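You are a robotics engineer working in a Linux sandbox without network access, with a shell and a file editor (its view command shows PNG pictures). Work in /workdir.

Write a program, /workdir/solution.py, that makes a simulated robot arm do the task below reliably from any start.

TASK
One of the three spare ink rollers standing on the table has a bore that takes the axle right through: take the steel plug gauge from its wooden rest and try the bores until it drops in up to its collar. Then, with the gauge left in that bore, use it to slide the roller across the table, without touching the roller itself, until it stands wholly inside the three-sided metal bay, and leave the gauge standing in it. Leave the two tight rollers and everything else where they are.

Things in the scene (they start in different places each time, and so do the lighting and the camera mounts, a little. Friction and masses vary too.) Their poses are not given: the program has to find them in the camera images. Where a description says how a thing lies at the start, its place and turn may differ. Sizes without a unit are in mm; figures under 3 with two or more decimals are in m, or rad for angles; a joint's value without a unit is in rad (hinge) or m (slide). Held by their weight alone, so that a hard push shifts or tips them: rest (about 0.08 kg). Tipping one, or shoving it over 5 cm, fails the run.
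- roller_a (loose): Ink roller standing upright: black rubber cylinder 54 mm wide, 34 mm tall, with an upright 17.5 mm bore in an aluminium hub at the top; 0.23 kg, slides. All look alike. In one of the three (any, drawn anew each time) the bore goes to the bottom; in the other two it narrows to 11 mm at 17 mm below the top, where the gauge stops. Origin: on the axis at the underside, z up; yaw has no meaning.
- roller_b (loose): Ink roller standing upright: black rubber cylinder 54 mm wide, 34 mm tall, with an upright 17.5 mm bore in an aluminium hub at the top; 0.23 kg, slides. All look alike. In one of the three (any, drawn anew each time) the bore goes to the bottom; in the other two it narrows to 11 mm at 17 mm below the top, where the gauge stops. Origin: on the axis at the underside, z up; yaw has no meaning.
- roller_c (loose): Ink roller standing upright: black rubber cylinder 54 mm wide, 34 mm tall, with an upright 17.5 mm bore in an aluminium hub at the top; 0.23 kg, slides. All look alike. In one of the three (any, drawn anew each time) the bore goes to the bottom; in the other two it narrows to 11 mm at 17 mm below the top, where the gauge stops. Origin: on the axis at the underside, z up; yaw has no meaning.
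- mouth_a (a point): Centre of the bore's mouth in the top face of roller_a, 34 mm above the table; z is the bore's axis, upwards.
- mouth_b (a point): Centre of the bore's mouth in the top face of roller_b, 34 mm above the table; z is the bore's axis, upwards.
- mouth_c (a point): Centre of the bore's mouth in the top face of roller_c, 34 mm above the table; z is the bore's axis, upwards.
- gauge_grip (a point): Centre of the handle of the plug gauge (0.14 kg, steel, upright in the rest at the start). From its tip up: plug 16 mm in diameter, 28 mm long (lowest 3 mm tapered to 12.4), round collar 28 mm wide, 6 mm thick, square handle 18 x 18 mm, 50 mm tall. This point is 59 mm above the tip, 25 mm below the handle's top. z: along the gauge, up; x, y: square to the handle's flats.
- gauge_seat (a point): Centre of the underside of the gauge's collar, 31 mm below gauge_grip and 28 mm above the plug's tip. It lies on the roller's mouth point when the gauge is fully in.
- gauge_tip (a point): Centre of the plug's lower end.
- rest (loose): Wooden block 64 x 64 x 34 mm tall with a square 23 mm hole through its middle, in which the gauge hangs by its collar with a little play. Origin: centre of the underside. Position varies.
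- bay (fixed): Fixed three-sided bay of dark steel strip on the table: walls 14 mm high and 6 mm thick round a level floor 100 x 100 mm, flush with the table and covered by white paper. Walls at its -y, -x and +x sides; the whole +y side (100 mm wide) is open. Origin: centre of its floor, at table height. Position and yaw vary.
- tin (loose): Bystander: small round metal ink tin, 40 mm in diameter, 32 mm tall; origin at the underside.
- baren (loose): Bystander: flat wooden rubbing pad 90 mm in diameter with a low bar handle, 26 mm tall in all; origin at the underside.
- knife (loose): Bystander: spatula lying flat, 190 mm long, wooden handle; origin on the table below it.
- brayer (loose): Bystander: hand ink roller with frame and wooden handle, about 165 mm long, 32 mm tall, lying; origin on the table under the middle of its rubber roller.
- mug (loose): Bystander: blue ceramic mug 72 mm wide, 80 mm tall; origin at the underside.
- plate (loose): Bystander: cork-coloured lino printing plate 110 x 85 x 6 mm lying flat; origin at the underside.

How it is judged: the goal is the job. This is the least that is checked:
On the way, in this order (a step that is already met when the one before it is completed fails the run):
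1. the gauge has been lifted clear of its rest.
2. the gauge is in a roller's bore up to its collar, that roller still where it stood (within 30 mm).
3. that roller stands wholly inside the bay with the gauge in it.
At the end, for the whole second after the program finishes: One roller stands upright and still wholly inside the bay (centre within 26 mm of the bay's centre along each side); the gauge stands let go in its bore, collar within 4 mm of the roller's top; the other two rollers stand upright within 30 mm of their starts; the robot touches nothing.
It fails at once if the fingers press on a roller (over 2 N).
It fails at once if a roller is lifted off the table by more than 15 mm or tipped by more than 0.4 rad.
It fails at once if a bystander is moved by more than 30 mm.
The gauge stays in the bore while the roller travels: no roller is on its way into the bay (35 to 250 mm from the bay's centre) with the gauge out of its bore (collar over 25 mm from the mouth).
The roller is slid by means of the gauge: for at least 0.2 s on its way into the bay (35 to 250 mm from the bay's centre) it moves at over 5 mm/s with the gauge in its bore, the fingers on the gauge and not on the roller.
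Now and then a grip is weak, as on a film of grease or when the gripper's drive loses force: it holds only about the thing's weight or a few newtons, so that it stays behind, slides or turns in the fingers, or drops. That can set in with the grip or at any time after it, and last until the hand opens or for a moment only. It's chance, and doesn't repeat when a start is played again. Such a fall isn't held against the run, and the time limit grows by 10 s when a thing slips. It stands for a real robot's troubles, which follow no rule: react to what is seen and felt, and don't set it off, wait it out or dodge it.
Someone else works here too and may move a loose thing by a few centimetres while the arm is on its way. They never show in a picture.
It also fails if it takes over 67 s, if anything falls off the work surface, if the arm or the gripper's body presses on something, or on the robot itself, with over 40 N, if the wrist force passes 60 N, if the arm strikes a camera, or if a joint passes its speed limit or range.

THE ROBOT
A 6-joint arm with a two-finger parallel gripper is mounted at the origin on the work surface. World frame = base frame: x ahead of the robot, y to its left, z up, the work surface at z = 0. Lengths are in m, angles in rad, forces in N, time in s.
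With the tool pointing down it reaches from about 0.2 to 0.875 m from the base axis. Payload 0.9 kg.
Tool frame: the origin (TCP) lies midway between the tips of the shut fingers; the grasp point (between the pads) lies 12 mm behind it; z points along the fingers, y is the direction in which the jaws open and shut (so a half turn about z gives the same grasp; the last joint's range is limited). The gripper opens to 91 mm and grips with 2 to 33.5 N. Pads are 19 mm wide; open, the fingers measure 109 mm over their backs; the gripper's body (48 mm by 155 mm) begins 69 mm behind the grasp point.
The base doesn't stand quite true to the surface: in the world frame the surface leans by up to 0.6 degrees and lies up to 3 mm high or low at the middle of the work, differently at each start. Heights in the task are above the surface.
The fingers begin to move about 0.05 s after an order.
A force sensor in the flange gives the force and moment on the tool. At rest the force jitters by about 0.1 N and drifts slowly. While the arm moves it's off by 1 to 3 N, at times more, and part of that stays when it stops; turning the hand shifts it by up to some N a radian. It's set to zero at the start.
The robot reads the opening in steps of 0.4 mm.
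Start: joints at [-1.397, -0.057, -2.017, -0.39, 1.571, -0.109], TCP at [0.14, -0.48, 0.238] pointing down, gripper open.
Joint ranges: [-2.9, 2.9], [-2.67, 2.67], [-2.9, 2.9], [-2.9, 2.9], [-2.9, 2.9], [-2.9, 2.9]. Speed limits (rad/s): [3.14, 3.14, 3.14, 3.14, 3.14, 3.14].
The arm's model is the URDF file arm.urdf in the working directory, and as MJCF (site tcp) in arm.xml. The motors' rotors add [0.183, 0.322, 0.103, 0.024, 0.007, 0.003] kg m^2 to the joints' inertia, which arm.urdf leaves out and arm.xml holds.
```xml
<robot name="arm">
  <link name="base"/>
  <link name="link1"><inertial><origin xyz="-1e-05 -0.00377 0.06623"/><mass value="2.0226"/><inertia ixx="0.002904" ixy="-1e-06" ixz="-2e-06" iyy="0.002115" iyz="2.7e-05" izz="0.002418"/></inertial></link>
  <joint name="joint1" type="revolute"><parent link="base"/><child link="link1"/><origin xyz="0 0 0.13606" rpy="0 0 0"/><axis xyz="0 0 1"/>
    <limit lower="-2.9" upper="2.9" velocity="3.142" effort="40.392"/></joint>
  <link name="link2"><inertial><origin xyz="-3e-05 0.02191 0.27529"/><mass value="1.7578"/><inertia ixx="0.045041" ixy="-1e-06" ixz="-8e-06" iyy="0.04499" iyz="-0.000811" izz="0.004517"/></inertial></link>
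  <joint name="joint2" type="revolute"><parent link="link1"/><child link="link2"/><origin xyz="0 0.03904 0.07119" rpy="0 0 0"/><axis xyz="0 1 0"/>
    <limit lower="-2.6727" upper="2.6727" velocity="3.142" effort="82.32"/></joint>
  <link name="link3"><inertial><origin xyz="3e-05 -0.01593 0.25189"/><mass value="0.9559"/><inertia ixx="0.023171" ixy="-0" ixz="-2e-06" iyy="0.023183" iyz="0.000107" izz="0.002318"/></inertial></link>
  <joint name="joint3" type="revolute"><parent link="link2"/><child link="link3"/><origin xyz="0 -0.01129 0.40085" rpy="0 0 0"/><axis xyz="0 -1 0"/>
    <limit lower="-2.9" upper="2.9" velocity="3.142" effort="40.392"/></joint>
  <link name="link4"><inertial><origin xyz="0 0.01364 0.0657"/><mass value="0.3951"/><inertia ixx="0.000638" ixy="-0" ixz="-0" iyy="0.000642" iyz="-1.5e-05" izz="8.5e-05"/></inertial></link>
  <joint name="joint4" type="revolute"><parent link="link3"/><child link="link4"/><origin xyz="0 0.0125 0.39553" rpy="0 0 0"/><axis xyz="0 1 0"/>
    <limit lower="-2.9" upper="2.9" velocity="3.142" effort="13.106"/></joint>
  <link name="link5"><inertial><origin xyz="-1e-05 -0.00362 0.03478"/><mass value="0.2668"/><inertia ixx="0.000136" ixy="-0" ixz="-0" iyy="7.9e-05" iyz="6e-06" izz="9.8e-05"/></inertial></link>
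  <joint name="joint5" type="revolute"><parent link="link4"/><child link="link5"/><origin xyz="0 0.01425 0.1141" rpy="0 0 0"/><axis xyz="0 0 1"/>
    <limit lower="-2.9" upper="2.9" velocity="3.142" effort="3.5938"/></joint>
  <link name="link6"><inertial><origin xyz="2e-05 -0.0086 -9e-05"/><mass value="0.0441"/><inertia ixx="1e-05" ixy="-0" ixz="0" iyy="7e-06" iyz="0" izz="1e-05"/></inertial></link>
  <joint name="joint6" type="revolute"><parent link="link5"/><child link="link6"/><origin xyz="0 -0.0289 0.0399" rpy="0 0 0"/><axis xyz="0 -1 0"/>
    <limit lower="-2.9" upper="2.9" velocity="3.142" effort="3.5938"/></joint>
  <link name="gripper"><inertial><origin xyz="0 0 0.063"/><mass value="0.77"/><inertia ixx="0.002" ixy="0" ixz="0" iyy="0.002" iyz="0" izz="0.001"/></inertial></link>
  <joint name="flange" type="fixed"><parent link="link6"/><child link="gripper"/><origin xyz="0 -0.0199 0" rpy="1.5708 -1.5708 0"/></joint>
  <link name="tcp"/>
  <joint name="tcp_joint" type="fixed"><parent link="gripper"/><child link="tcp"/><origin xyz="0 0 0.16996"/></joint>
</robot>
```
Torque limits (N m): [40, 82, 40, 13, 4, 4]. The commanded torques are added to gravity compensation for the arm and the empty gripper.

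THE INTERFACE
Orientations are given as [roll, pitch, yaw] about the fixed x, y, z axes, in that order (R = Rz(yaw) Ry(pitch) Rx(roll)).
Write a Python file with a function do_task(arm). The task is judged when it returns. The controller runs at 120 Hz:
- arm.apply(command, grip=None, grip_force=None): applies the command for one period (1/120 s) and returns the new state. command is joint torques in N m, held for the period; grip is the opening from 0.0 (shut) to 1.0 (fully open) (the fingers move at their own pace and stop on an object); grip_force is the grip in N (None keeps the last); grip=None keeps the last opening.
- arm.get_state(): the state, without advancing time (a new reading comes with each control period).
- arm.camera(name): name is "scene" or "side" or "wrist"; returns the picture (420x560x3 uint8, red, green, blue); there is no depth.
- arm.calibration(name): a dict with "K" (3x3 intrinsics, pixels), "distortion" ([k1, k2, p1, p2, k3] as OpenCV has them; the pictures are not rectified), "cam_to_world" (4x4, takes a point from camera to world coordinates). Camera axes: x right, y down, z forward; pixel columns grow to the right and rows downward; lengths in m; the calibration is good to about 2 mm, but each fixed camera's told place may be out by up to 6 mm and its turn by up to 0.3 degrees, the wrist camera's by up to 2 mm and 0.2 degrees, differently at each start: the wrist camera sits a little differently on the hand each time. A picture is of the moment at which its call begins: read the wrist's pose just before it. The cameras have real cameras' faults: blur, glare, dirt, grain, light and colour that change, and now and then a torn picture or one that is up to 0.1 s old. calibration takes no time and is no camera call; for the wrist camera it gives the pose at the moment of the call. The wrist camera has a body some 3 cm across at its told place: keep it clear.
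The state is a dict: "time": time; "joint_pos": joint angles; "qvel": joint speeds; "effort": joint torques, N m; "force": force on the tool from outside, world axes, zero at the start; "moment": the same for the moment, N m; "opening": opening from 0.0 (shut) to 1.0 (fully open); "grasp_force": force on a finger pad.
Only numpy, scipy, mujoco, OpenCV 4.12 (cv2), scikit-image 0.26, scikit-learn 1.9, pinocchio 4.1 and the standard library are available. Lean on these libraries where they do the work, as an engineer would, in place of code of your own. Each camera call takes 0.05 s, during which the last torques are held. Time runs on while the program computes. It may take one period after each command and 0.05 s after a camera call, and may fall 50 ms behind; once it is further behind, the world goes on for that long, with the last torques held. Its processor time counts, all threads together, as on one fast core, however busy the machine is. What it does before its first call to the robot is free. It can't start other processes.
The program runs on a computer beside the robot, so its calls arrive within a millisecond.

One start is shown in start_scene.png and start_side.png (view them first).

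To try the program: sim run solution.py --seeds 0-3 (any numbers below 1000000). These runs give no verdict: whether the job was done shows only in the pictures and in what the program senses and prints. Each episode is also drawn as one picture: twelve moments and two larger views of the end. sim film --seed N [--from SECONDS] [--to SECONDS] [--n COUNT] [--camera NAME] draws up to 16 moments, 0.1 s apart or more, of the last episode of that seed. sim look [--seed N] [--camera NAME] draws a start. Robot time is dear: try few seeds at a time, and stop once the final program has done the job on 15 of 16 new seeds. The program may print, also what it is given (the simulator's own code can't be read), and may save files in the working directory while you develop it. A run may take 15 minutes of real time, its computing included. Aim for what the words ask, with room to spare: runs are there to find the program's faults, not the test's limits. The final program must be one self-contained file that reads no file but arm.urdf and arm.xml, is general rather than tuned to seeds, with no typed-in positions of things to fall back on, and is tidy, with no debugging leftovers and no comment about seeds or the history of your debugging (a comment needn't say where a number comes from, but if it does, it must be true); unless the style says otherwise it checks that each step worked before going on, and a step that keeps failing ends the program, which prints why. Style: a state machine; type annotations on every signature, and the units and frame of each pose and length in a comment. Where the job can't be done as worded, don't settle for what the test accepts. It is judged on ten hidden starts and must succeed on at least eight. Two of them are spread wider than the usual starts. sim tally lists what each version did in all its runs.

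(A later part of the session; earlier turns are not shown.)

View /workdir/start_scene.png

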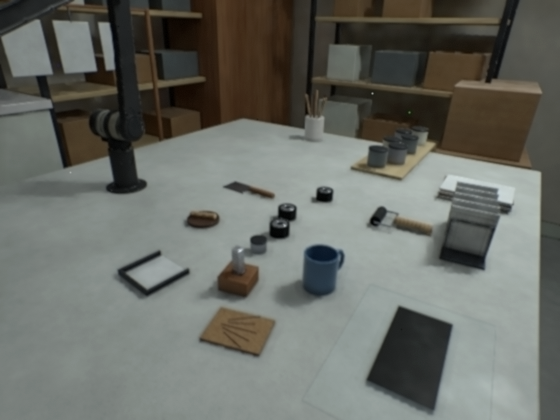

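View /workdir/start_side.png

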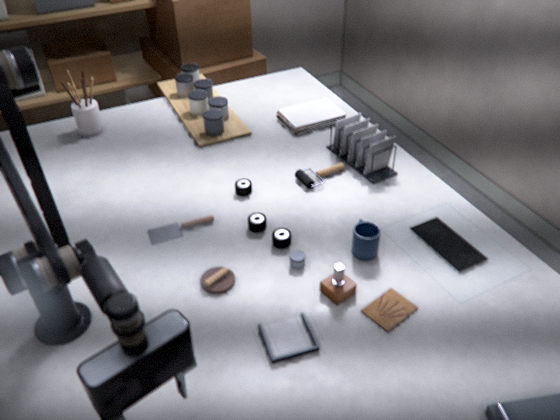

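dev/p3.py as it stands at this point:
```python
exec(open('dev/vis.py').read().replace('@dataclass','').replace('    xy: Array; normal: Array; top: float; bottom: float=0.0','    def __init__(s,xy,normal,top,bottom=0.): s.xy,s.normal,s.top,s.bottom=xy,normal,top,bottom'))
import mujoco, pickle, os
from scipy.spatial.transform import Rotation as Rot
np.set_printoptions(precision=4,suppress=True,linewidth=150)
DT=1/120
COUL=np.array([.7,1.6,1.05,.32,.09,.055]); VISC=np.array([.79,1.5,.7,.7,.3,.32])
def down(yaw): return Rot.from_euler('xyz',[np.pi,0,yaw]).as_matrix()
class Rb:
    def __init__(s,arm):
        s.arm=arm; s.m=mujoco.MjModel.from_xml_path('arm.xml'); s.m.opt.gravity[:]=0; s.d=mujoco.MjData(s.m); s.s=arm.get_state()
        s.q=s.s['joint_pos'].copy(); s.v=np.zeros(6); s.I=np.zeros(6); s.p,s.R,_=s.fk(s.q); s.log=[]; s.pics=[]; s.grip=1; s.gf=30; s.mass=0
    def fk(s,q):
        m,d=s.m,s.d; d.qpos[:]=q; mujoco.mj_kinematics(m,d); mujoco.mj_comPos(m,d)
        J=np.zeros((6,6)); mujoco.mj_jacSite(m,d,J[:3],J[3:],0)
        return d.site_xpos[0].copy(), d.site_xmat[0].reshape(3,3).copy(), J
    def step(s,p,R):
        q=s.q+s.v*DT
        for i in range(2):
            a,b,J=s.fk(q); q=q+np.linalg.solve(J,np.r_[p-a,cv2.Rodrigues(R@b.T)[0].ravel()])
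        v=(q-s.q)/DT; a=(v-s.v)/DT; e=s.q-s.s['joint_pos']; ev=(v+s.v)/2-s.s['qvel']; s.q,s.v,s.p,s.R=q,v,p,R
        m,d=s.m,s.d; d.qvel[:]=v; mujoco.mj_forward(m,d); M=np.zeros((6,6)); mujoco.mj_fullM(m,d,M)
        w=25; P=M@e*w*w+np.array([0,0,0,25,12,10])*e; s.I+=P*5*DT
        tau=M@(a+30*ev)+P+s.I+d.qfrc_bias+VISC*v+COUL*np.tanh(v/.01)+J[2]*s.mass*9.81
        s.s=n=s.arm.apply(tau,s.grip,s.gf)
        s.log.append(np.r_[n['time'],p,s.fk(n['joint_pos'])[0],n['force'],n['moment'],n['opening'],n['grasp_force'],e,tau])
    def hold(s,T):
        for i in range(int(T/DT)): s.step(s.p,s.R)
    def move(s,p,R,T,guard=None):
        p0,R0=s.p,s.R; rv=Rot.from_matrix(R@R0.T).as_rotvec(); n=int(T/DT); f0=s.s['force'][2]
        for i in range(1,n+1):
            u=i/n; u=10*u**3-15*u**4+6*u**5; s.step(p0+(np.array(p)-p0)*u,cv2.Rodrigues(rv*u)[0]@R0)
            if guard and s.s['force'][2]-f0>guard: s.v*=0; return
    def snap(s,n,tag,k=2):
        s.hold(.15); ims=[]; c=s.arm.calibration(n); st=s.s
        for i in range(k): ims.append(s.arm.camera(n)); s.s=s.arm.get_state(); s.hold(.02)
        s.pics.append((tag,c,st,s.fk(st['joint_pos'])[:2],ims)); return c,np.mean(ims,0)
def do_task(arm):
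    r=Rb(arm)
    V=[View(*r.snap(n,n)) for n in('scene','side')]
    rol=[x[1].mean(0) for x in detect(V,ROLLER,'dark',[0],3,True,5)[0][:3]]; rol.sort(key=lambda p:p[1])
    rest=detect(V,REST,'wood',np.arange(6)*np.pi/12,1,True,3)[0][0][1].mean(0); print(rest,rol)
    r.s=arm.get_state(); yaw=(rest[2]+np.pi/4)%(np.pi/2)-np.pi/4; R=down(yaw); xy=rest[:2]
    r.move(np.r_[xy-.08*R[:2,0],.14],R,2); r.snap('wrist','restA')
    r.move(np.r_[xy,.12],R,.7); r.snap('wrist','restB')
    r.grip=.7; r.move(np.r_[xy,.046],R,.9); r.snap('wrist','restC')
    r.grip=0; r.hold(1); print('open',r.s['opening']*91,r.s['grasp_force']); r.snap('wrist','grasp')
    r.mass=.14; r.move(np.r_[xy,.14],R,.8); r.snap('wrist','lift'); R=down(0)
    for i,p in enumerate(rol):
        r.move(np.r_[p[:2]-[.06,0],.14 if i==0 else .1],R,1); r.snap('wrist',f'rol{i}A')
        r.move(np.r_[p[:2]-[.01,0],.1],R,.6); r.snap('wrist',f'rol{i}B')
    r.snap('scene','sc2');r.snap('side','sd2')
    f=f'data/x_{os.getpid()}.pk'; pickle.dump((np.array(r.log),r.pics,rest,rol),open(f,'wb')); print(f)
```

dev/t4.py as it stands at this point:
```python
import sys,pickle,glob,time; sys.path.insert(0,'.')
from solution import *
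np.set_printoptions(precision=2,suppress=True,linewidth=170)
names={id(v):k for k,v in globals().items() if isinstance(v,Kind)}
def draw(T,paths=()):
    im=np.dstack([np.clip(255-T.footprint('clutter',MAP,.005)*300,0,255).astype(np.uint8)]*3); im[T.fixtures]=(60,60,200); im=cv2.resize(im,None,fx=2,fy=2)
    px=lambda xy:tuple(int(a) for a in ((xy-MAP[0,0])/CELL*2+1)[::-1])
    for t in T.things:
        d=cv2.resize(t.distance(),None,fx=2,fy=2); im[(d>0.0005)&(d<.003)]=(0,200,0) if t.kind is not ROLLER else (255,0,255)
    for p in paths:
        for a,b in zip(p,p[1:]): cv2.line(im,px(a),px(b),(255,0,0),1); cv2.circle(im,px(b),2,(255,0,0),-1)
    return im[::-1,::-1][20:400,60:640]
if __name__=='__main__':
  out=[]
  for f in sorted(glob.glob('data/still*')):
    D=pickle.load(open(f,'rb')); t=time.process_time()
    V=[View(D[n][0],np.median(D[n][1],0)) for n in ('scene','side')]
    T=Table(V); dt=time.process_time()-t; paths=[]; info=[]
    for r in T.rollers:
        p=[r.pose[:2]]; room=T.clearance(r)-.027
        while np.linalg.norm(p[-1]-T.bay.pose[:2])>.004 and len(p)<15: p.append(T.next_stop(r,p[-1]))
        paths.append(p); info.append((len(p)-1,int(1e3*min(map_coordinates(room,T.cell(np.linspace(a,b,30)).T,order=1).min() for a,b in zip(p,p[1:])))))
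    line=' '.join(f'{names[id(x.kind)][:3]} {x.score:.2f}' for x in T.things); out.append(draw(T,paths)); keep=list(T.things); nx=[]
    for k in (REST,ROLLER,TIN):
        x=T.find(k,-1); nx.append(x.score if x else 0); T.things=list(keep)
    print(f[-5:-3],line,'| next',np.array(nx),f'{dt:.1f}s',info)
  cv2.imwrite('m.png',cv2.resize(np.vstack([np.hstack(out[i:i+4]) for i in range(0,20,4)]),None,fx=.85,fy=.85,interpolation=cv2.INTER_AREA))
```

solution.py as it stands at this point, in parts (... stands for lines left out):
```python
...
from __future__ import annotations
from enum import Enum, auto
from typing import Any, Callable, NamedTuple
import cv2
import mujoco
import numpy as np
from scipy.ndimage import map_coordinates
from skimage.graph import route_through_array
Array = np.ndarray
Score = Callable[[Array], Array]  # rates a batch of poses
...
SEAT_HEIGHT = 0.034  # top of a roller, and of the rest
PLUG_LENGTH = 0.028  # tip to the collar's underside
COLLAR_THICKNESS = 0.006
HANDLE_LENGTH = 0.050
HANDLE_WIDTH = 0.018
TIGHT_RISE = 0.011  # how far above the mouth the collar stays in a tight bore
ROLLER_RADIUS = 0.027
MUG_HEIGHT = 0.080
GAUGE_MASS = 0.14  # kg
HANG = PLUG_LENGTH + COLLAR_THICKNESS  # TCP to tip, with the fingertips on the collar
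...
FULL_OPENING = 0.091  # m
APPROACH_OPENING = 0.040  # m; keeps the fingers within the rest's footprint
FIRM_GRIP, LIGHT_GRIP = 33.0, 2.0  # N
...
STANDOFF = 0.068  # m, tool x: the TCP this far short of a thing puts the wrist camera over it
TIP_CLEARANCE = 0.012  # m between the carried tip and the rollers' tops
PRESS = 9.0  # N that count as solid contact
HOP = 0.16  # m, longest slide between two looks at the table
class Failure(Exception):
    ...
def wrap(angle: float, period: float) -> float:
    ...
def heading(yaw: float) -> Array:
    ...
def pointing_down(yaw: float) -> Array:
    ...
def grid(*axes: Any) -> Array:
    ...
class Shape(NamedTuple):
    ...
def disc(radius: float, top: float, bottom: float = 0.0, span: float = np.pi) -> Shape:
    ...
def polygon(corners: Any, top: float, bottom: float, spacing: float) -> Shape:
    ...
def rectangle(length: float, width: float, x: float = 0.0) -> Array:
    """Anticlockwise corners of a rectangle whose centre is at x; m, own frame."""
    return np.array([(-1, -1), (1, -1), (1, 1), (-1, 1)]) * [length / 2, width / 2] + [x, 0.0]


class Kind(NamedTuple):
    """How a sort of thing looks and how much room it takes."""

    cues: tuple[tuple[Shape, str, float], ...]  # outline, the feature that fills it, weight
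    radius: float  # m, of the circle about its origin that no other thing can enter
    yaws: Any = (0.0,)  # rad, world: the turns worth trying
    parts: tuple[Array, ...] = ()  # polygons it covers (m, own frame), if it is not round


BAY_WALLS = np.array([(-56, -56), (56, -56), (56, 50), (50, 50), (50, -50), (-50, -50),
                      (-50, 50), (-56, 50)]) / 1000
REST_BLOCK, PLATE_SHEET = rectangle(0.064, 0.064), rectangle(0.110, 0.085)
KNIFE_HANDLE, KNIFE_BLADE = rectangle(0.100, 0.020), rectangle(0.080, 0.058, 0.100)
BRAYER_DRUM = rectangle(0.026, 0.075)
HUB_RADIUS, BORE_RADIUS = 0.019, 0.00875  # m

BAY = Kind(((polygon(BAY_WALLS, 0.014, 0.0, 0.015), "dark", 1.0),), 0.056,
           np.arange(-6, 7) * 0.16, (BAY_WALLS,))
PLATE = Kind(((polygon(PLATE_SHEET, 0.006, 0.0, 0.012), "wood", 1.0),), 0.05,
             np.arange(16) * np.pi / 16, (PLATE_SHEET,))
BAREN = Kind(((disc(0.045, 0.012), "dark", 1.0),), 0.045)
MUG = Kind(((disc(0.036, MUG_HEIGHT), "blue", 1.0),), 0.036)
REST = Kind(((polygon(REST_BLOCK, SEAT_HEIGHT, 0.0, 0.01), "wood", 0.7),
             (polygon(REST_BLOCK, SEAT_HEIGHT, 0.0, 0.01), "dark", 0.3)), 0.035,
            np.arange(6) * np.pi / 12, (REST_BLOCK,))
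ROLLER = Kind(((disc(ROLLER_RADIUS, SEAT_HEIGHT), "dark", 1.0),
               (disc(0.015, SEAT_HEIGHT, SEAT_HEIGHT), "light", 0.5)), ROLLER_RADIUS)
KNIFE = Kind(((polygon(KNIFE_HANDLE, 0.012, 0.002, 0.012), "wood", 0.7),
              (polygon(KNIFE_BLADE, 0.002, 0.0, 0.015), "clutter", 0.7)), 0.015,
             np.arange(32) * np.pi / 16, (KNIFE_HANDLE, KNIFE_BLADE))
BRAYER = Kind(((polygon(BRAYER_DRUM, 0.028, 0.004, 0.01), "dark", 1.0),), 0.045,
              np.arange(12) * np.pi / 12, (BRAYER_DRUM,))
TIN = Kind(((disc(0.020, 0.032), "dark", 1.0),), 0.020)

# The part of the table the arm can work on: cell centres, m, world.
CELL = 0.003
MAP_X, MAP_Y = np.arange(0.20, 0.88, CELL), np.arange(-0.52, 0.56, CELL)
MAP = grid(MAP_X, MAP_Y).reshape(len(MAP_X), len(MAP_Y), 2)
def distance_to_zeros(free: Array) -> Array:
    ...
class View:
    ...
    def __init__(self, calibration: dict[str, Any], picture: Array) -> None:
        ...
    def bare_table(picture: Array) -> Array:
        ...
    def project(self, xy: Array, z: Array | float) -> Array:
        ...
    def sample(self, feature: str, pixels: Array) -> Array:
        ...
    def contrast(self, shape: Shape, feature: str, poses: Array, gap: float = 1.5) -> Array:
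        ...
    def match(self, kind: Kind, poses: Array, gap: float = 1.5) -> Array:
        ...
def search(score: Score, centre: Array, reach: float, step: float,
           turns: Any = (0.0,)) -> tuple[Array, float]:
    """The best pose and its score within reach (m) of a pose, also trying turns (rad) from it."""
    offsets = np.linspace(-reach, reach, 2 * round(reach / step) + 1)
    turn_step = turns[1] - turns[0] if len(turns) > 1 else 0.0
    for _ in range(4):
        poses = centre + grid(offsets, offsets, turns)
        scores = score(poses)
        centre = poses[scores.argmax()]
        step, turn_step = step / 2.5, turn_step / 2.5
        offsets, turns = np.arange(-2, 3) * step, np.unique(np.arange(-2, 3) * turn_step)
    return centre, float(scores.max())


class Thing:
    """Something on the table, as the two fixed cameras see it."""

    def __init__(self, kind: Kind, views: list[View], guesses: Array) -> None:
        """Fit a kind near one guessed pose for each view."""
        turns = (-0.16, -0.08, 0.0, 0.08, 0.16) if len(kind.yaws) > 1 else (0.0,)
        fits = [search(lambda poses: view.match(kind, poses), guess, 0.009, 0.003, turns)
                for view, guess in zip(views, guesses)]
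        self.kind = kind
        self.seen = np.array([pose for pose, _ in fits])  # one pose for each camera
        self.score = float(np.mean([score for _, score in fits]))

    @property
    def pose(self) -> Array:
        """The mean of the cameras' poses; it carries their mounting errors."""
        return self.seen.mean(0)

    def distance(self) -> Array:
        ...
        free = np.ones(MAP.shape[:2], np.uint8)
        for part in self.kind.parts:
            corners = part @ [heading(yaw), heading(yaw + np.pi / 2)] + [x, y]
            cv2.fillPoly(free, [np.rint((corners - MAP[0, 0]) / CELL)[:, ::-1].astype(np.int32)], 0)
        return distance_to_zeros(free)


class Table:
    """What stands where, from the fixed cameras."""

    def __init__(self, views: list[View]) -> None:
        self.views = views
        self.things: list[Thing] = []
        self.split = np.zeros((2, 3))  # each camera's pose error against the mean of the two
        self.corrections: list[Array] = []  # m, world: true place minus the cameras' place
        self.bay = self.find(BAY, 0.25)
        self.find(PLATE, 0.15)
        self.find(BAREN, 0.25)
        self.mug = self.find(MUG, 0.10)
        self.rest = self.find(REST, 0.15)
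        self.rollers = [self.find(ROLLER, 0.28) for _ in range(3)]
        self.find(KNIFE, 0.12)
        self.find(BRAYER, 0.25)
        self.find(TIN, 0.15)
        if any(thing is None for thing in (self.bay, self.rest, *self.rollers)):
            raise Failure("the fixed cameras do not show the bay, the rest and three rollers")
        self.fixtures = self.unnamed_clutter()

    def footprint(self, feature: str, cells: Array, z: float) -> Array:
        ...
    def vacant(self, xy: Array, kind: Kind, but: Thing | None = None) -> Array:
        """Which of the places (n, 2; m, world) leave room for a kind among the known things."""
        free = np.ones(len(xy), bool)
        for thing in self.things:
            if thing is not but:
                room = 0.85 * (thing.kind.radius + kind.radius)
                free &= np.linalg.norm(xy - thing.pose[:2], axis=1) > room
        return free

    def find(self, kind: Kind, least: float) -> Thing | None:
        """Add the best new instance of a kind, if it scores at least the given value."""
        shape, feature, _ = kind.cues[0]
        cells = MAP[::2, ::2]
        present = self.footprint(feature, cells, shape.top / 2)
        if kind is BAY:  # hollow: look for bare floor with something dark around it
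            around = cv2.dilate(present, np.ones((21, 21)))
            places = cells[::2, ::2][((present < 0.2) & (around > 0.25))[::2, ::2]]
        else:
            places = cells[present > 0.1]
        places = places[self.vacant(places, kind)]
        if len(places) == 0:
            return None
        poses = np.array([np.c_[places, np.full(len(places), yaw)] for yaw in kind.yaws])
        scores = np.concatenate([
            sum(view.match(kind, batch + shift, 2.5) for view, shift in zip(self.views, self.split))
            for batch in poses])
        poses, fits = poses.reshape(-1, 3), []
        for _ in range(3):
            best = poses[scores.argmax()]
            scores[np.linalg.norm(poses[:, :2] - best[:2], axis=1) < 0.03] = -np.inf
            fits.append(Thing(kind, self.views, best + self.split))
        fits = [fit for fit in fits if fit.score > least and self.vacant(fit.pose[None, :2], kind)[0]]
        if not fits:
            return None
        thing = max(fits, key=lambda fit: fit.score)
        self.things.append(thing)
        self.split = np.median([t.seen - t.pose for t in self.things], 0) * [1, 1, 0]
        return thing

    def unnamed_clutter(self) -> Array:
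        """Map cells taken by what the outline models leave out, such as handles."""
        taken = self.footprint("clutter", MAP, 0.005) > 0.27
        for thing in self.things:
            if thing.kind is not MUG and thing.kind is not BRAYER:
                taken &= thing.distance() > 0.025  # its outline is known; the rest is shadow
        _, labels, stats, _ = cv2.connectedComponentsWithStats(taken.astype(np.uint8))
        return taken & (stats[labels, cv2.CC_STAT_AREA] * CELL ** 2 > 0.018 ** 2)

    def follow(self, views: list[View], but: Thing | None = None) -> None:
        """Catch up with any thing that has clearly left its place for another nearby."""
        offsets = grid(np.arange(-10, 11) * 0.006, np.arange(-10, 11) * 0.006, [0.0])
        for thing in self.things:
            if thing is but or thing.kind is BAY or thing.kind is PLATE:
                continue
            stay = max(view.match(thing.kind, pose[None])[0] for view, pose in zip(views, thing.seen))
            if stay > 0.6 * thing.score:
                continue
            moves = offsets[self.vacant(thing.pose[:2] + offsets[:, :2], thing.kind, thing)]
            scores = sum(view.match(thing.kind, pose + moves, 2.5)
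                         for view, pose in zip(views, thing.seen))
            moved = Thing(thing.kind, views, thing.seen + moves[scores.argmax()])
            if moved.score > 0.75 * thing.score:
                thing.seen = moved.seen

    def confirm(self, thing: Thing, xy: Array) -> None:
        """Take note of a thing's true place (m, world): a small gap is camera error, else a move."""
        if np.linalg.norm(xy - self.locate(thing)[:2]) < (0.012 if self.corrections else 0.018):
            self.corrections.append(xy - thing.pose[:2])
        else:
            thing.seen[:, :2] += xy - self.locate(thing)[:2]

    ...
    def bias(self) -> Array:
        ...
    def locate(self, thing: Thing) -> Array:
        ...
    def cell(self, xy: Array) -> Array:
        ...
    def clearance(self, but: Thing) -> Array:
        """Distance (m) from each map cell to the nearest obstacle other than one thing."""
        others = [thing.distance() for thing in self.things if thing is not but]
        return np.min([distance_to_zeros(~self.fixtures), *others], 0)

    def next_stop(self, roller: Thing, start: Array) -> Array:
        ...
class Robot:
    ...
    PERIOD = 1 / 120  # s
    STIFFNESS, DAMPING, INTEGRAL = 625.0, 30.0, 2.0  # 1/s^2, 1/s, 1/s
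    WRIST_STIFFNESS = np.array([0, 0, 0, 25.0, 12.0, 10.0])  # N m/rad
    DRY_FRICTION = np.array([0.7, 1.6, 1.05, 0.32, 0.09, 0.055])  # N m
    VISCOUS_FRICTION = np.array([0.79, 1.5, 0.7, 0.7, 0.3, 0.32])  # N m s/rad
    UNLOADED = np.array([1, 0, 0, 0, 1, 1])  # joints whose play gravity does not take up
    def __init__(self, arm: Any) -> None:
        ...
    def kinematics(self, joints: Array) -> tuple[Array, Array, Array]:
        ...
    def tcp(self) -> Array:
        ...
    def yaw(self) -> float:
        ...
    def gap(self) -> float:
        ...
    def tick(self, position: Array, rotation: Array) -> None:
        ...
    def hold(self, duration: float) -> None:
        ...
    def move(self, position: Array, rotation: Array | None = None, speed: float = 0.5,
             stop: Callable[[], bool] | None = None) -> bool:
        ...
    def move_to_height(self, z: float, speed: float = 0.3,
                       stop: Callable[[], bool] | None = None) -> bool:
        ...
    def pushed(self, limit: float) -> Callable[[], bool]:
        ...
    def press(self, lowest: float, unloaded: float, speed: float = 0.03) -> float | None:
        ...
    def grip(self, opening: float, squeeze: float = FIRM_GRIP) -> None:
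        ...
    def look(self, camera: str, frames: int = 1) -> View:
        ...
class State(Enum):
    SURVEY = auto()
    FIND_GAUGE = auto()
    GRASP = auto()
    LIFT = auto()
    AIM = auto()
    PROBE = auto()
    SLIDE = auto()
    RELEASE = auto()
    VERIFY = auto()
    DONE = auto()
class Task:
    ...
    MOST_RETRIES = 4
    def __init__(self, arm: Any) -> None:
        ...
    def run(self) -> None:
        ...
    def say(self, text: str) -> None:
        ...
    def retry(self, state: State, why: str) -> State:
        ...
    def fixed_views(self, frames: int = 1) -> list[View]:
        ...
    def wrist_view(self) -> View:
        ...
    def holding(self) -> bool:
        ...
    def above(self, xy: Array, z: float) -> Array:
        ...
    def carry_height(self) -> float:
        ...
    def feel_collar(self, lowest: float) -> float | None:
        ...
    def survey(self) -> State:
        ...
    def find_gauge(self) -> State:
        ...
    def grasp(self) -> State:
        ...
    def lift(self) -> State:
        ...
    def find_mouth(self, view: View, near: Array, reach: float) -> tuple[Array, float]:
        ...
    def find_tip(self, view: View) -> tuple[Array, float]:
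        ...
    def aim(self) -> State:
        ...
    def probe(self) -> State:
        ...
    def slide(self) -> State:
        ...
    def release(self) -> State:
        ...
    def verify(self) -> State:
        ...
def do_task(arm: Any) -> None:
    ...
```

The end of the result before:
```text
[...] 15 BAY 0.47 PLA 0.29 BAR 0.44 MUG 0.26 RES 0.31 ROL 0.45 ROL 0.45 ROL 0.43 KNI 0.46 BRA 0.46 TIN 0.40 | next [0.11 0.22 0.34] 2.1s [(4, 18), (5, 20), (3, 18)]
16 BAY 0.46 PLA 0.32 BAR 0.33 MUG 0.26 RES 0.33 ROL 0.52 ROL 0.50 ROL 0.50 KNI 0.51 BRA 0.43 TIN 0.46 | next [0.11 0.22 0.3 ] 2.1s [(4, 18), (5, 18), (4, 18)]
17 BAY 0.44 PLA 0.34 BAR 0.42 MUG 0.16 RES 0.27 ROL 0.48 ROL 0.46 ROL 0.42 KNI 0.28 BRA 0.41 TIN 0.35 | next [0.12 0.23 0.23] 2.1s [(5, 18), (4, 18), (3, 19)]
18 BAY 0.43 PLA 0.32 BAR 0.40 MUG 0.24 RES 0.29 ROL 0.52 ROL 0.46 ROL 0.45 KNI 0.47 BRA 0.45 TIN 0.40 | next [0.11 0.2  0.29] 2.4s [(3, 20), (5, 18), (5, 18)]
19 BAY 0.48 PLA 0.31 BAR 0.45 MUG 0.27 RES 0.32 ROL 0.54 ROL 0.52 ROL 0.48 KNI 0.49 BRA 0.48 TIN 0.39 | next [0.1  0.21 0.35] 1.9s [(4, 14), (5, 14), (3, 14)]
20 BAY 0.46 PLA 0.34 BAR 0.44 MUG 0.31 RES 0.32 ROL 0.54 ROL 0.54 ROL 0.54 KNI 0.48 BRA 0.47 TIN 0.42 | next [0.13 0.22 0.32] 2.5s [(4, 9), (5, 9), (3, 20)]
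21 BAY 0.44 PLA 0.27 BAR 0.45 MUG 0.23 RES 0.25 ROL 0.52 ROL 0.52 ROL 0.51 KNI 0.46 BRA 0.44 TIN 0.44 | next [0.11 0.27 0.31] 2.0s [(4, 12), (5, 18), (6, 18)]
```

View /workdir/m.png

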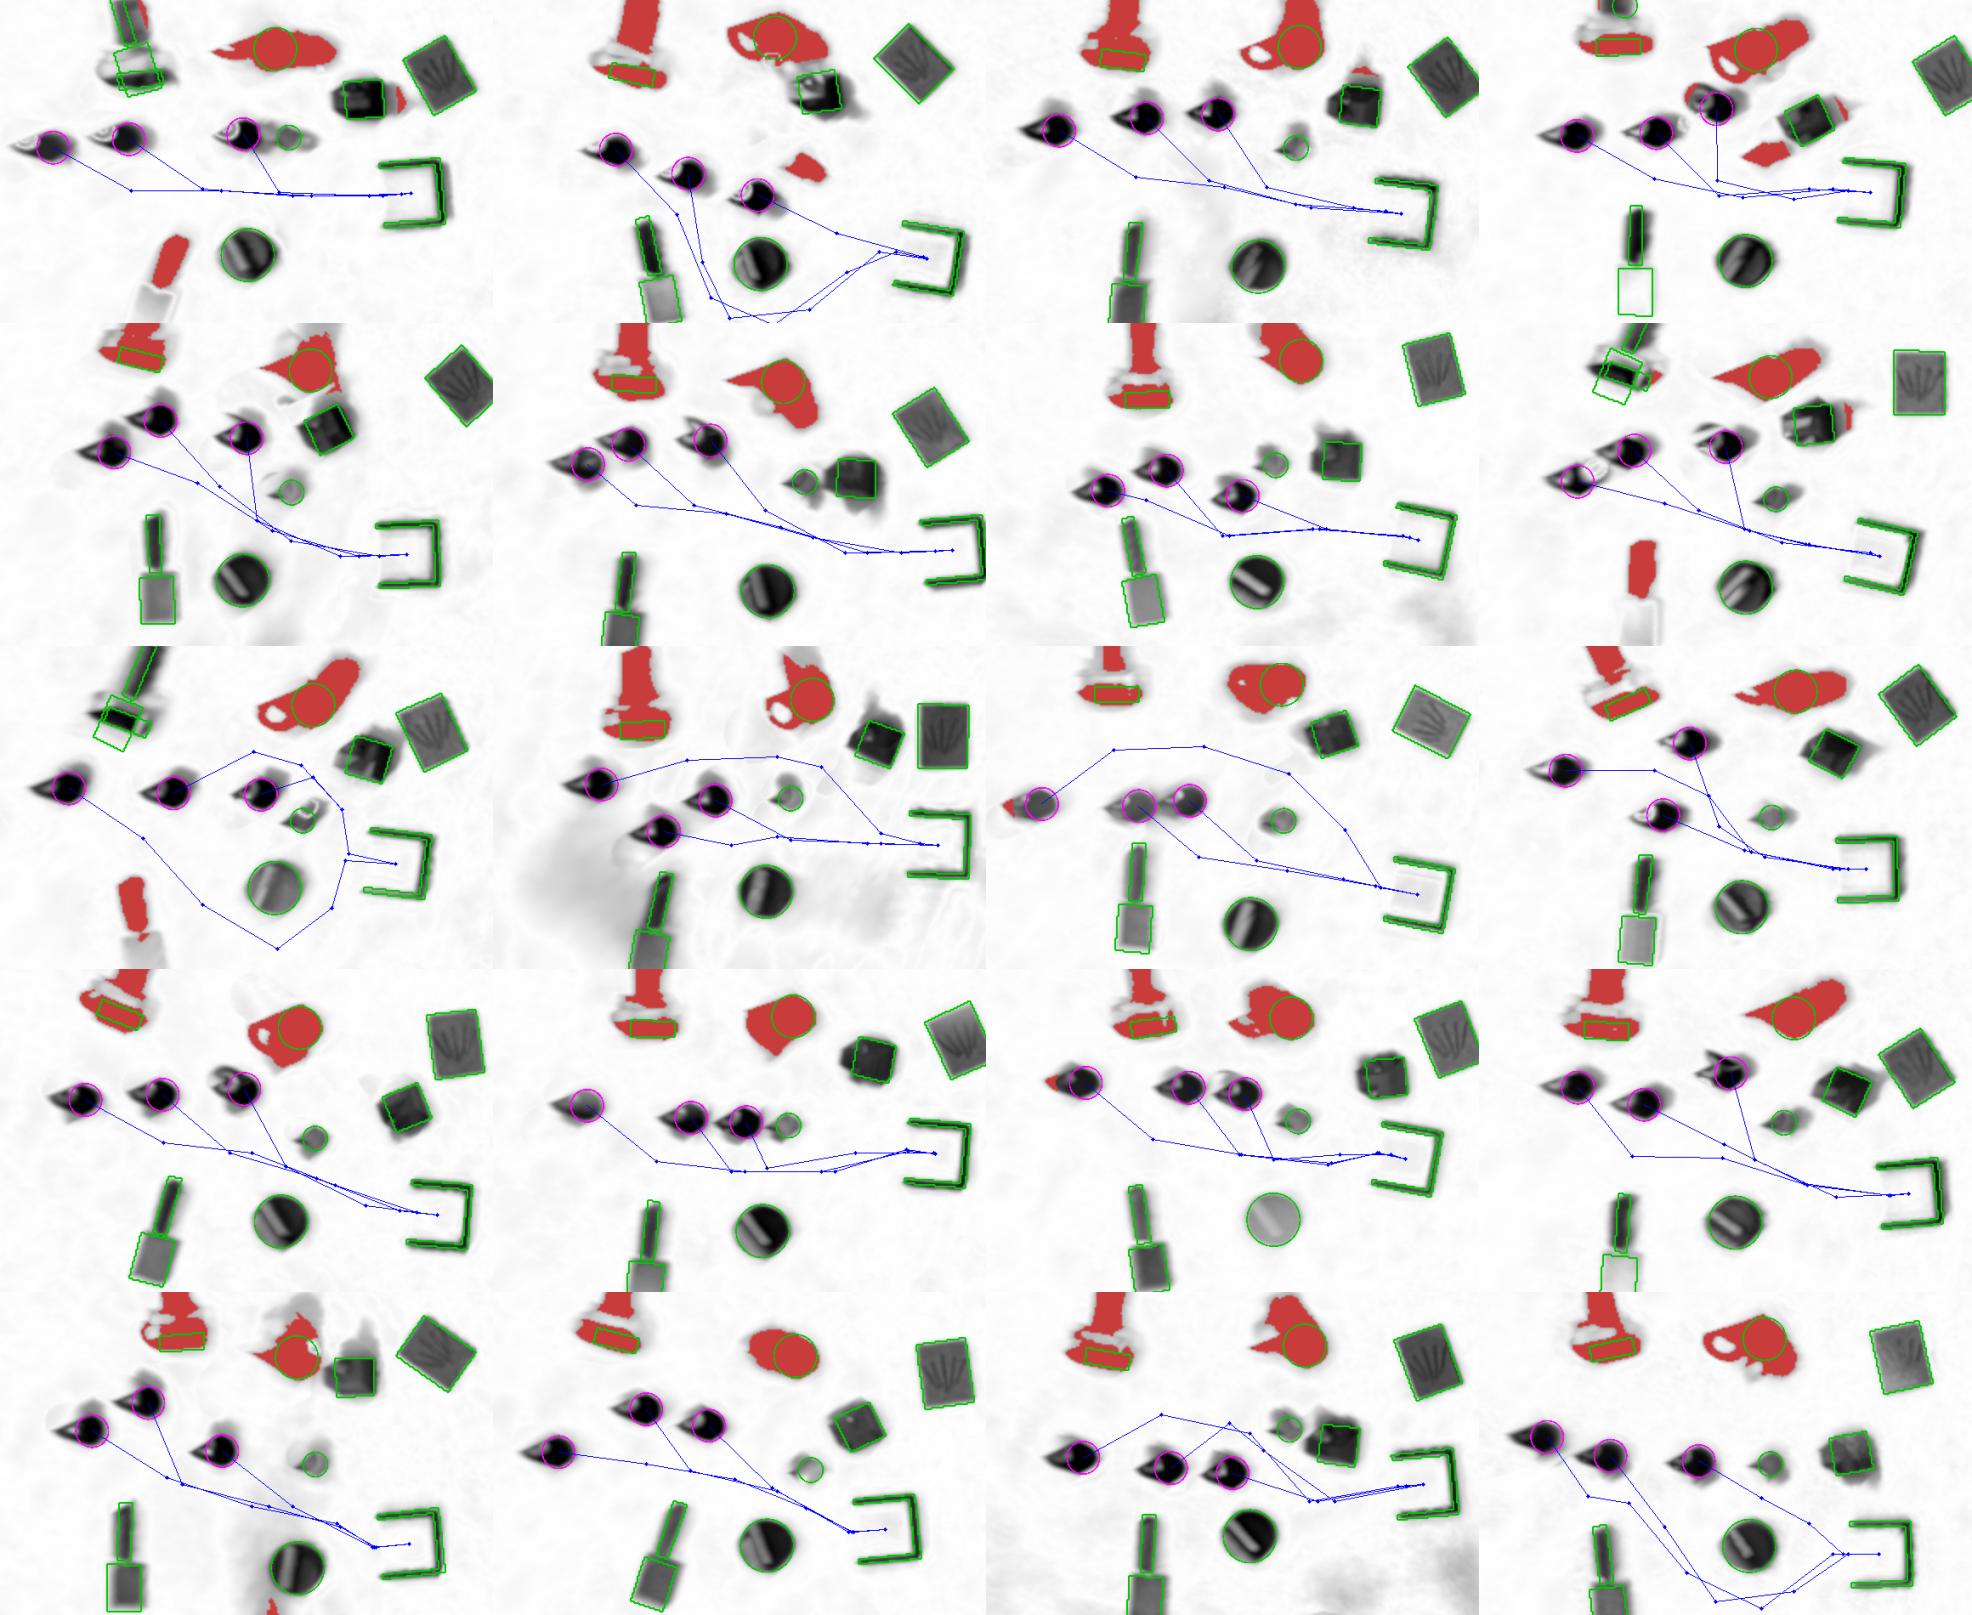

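```bash
cd /workdir; cat > dev/ed.py <<'E'
class Ed:
    def __init__(s,f='solution.py'): s.f=f; s.s=open(f).read()
    def rep(s,a,b):
        assert s.s.count(a)==1,(a,s.s.count(a)); s.s=s.s.replace(a,b)
    def span(s,a,b,new):
        i=s.s.index(a); j=s.s.index(b,i); s.s=s.s[:i]+new+s.s[j:]
    def save(s): open(s.f,'w').write(s.s)
E
python - <<'E'
import sys; sys.path.insert(0,'dev')
from ed import Ed
e=Ed()
e.rep("BRAYER_DRUM = rectangle(0.026, 0.075)","BRAYER_DRUM, BRAYER_HANDLE = rectangle(0.026, 0.075), rectangle(0.100, 0.026, 0.100)")
e.span("BRAYER = Kind","TIN =",'''BRAYER = Kind(((polygon(BRAYER_DRUM, 0.028, 0.004, 0.012), "dark", 0.7),
               (polygon(BRAYER_HANDLE, 0.020, 0.004, 0.015), "wood", 0.7)), 0.013,
              np.arange(32) * np.pi / 16, (rectangle(0.07, 0.09, 0.018), BRAYER_HANDLE))
''')
e.rep("        self.find(KNIFE, 0.12)\n        self.find(BRAYER, 0.25)\n        self.find(TIN, 0.15)\n","        self.find(BRAYER, 0.25)\n        self.find(KNIFE, 0.15)\n        self.find(TIN, 0.33)\n")
e.span("        free = np.ones(len(xy), bool)","    def find(",'''        indices = ((xy - MAP[0, 0]) / CELL).T
        free = np.ones(len(xy), bool)
        for thing in self.things:
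            if thing is not but:
                free &= map_coordinates(thing.distance, indices, order=1) > 0.7 * kind.radius
        return free

''')
e.rep("        self.seen = np.array([pose for pose, _ in fits])  # one pose for each camera\n","")
e.span("\n    @property\n    def pose(self)","class Table",'''        self.place(np.array([pose for pose, _ in fits]))

    def place(self, seen: Array) -> None:
        """Set the pose at which each camera sees the thing."""
        self.seen = seen
        self.pose = x, y, yaw = seen.mean(0)  # carries the cameras' mounting errors
        if self.kind.parts:
            free = np.ones(MAP.shape[:2], np.uint8)
            for part in self.kind.parts:
                corners = part @ [heading(yaw), heading(yaw + np.pi / 2)] + [x, y]
                cv2.fillPoly(free, [np.rint((corners - MAP[0, 0]) / CELL)[:, ::-1].astype(int)], 0)
            self.distance = distance_to_zeros(free)  # m, from each map cell
        else:
            self.distance = np.hypot(MAP_X[:, None] - x, MAP_Y - y) - self.kind.radius


''')
e.s=e.s.replace("thing.distance()","thing.distance")
e.rep("thing.seen = moved.seen","thing.place(moved.seen)")
e.rep("thing.seen[:, :2] += xy - self.locate(thing)[:2]","thing.place(thing.seen + np.r_[xy - self.locate(thing)[:2], 0.0])")
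e.rep("places = cells[present > 0.1]","places = cells[present > (0.1 if len(kind.yaws) < 20 else 0.25 if kind is BRAYER else 0.1)]")
e.rep("places = cells[present > (0.1 if len(kind.yaws) < 20 else 0.25 if kind is BRAYER else 0.1)]","places = cells[present > (0.2 if feature == \"dark\" else 0.1)]")
e.save()
E
sed -i 's/t.distance()/t.distance/' dev/t4.py; OMP_NUM_THREADS=1 python dev/t4.py
cat > dev/rec.py <<'E'
import sys, types, pickle, os, traceback, numpy as np
S=types.ModuleType('sol'); sys.modules['sol']=S
exec(compile(open('solution.py').read(),'solution.py','exec'),S.__dict__)
class Rec:
    def __init__(s,arm): s.arm=arm; s.log=[]; s.pics=[]; s.cal={}
    def get_state(s): return s.arm.get_state()
    def calibration(s,n): s.cal[n]=c=s.arm.calibration(n); return dict(c)
    def camera(s,n):
        st=s.arm.get_state(); im=s.arm.camera(n); s.pics.append((st['time'],n,s.cal[n],st,im)); return im
    def apply(s,t,g=None,f=None):
        n=s.arm.apply(t,g,f); s.log.append(np.r_[n['time'],n['joint_pos'],n['force'],n['moment'],n['opening']*91,n['grasp_force'],g*91,f,s.task.robot.position]); return n
def do_task(arm):
    r=Rec(arm); r.task=t=S.Task(r)
    if os.path.exists('dev/hook.py'): exec(open('dev/hook.py').read(),dict(S=S,t=t,r=r,np=np))
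    try: t.run()
    except S.Failure as f: t.say(f'STOPPED {f}')
    except Exception: print(traceback.format_exc()[-900:])
    finally:
        f=f'data/x_{os.getpid()}.pk'; pickle.dump((np.array(r.log),r.pics),open(f,'wb')); print(f)
E
```

View /workdir/m.png

```text
02 BAY 0.44 PLA 0.35 BAR 0.42 MUG 0.24 RES 0.33 ROL 0.44 ROL 0.44 ROL 0.41 BRA 0.44 KNI 0.29 | next [0.   0.23 0.27] 2.0s [(5, 20), (3, 18), (4, 20)]
03 BAY 0.44 PLA 0.35 BAR 0.43 MUG 0.14 RES 0.26 ROL 0.47 ROL 0.45 ROL 0.44 BRA 0.48 KNI 0.44 | next [0.14 0.21 0.25] 2.2s [(6, 9), (5, 18), (3, 18)]
04 BAY 0.44 PLA 0.38 BAR 0.45 MUG 0.20 RES 0.35 ROL 0.55 ROL 0.54 ROL 0.51 BRA 0.53 KNI 0.50 TIN 0.40 | next [0.   0.14 0.21] 2.5s [(4, 20), (4, 20), (3, 20)]
05 BAY 0.45 PLA 0.35 BAR 0.46 MUG 0.24 RES 0.27 ROL 0.52 ROL 0.49 ROL 0.39 BRA 0.45 KNI 0.30 | next [0.   0.18 0.28] 2.5s [(4, 18), (3, 19), (4, 18)]
06 BAY 0.42 PLA 0.36 BAR 0.44 MUG 0.22 RES 0.34 ROL 0.51 ROL 0.47 ROL 0.43 BRA 0.51 KNI 0.46 TIN 0.43 | next [0.   0.11 0.19] 2.3s [(3, 19), (4, 21), (4, 21)]
07 BAY 0.43 PLA 0.30 BAR 0.45 MUG 0.17 RES 0.27 ROL 0.44 ROL 0.43 ROL 0.38 BRA 0.47 KNI 0.47 TIN 0.39 | next [0.   0.16 0.3 ] 2.3s [(4, 20), (4, 20), (5, 18)]
08 BAY 0.46 PLA 0.30 BAR 0.42 MUG 0.27 RES 0.28 ROL 0.52 ROL 0.46 ROL 0.46 BRA 0.47 KNI 0.42 TIN 0.36 | next [0.   0.11 0.18] 2.0s [(3, 19), (4, 12), (5, 8)]
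09 BAY 0.44 PLA 0.35 BAR 0.45 MUG 0.20 RES 0.28 ROL 0.46 ROL 0.44 ROL 0.42 BRA 0.46 KNI 0.27 TIN 0.39 | next [0.   0.15 0.23] 2.1s [(3, 18), (4, 19), (4, 18)]
10 BAY 0.40 PLA 0.34 BAR 0.38 MUG 0.22 RES 0.28 ROL 0.51 ROL 0.50 ROL 0.48 BRA 0.49 KNI 0.25 | next [0.   0.15 0.3 ] 2.0s [(6, 18), (5, 18), (5, 18)]
11 BAY 0.43 PLA 0.33 BAR 0.43 MUG 0.24 RES 0.34 ROL 0.51 ROL 0.47 ROL 0.43 BRA 0.50 KNI 0.44 TIN 0.46 | next [0.   0.15 0.19] 2.2s [(6, 18), (4, 18), (3, 18)]
12 BAY 0.47 PLA 0.35 BAR 0.43 MUG 0.26 RES 0.33 ROL 0.48 ROL 0.45 ROL 0.43 BRA 0.49 KNI 0.46 TIN 0.45 | next [0.   0.15 0.16] 2.1s [(6, 18), (3, 21), (4, 11)]
13 BAY 0.43 PLA 0.36 BAR 0.43 MUG 0.20 RES 0.30 ROL 0.50 ROL 0.49 ROL 0.47 BRA 0.45 KNI 0.39 TIN 0.35 | next [0.   0.19 0.2 ] 2.1s [(5, 10), (4, 18), (3, 20)]
14 BAY 0.45 PLA 0.34 BAR 0.42 MUG 0.23 RES 0.30 ROL 0.51 ROL 0.50 ROL 0.48 BRA 0.49 KNI 0.46 TIN 0.46 | next [0.   0.   0.19] 2.0s [(5, 17), (4, 18), (3, 18)]
15 BAY 0.47 PLA 0.29 BAR 0.44 MUG 0.26 RES 0.31 ROL 0.45 ROL 0.45 ROL 0.43 BRA 0.49 KNI 0.46 TIN 0.40 | next [0.   0.18 0.18] 2.0s [(4, 18), (5, 20), (3, 18)]
16 BAY 0.46 PLA 0.32 BAR 0.33 MUG 0.26 RES 0.33 ROL 0.52 ROL 0.50 ROL 0.50 BRA 0.47 KNI 0.51 TIN 0.46 | next [0.   0.16 0.18] 2.0s [(4, 18), (5, 18), (4, 18)]
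17 BAY 0.44 PLA 0.34 BAR 0.42 MUG 0.16 RES 0.27 ROL 0.48 ROL 0.46 ROL 0.42 BRA 0.44 KNI 0.28 TIN 0.35 | next [0.   0.14 0.21] 2.2s [(5, 18), (4, 18), (3, 19)]
18 BAY 0.43 PLA 0.32 BAR 0.40 MUG 0.24 RES 0.29 ROL 0.52 ROL 0.46 ROL 0.45 BRA 0.47 KNI 0.47 TIN 0.40 | next [0.   0.14 0.17] 2.1s [(3, 20), (5, 18), (5, 18)]
19 BAY 0.48 PLA 0.31 BAR 0.45 MUG 0.27 RES 0.32 ROL 0.54 ROL 0.52 ROL 0.48 BRA 0.52 KNI 0.49 TIN 0.39 | next [0.   0.11 0.15] 2.0s [(4, 14), (5, 14), (3, 14)]
20 BAY 0.46 PLA 0.34 BAR 0.44 MUG 0.31 RES 0.32 ROL 0.54 ROL 0.54 ROL 0.54 BRA 0.52 KNI 0.48 TIN 0.42 | next [0.   0.12 0.18] 2.1s [(4, 9), (5, 9), (3, 20)]
21 BAY 0.44 PLA 0.27 BAR 0.45 MUG 0.23 RES 0.25 ROL 0.52 ROL 0.52 ROL 0.51 BRA 0.45 KNI 0.46 TIN 0.44 | next [0.   0.   0.19] 2.1s [(4, 12), (5, 18), (6, 18)]
```

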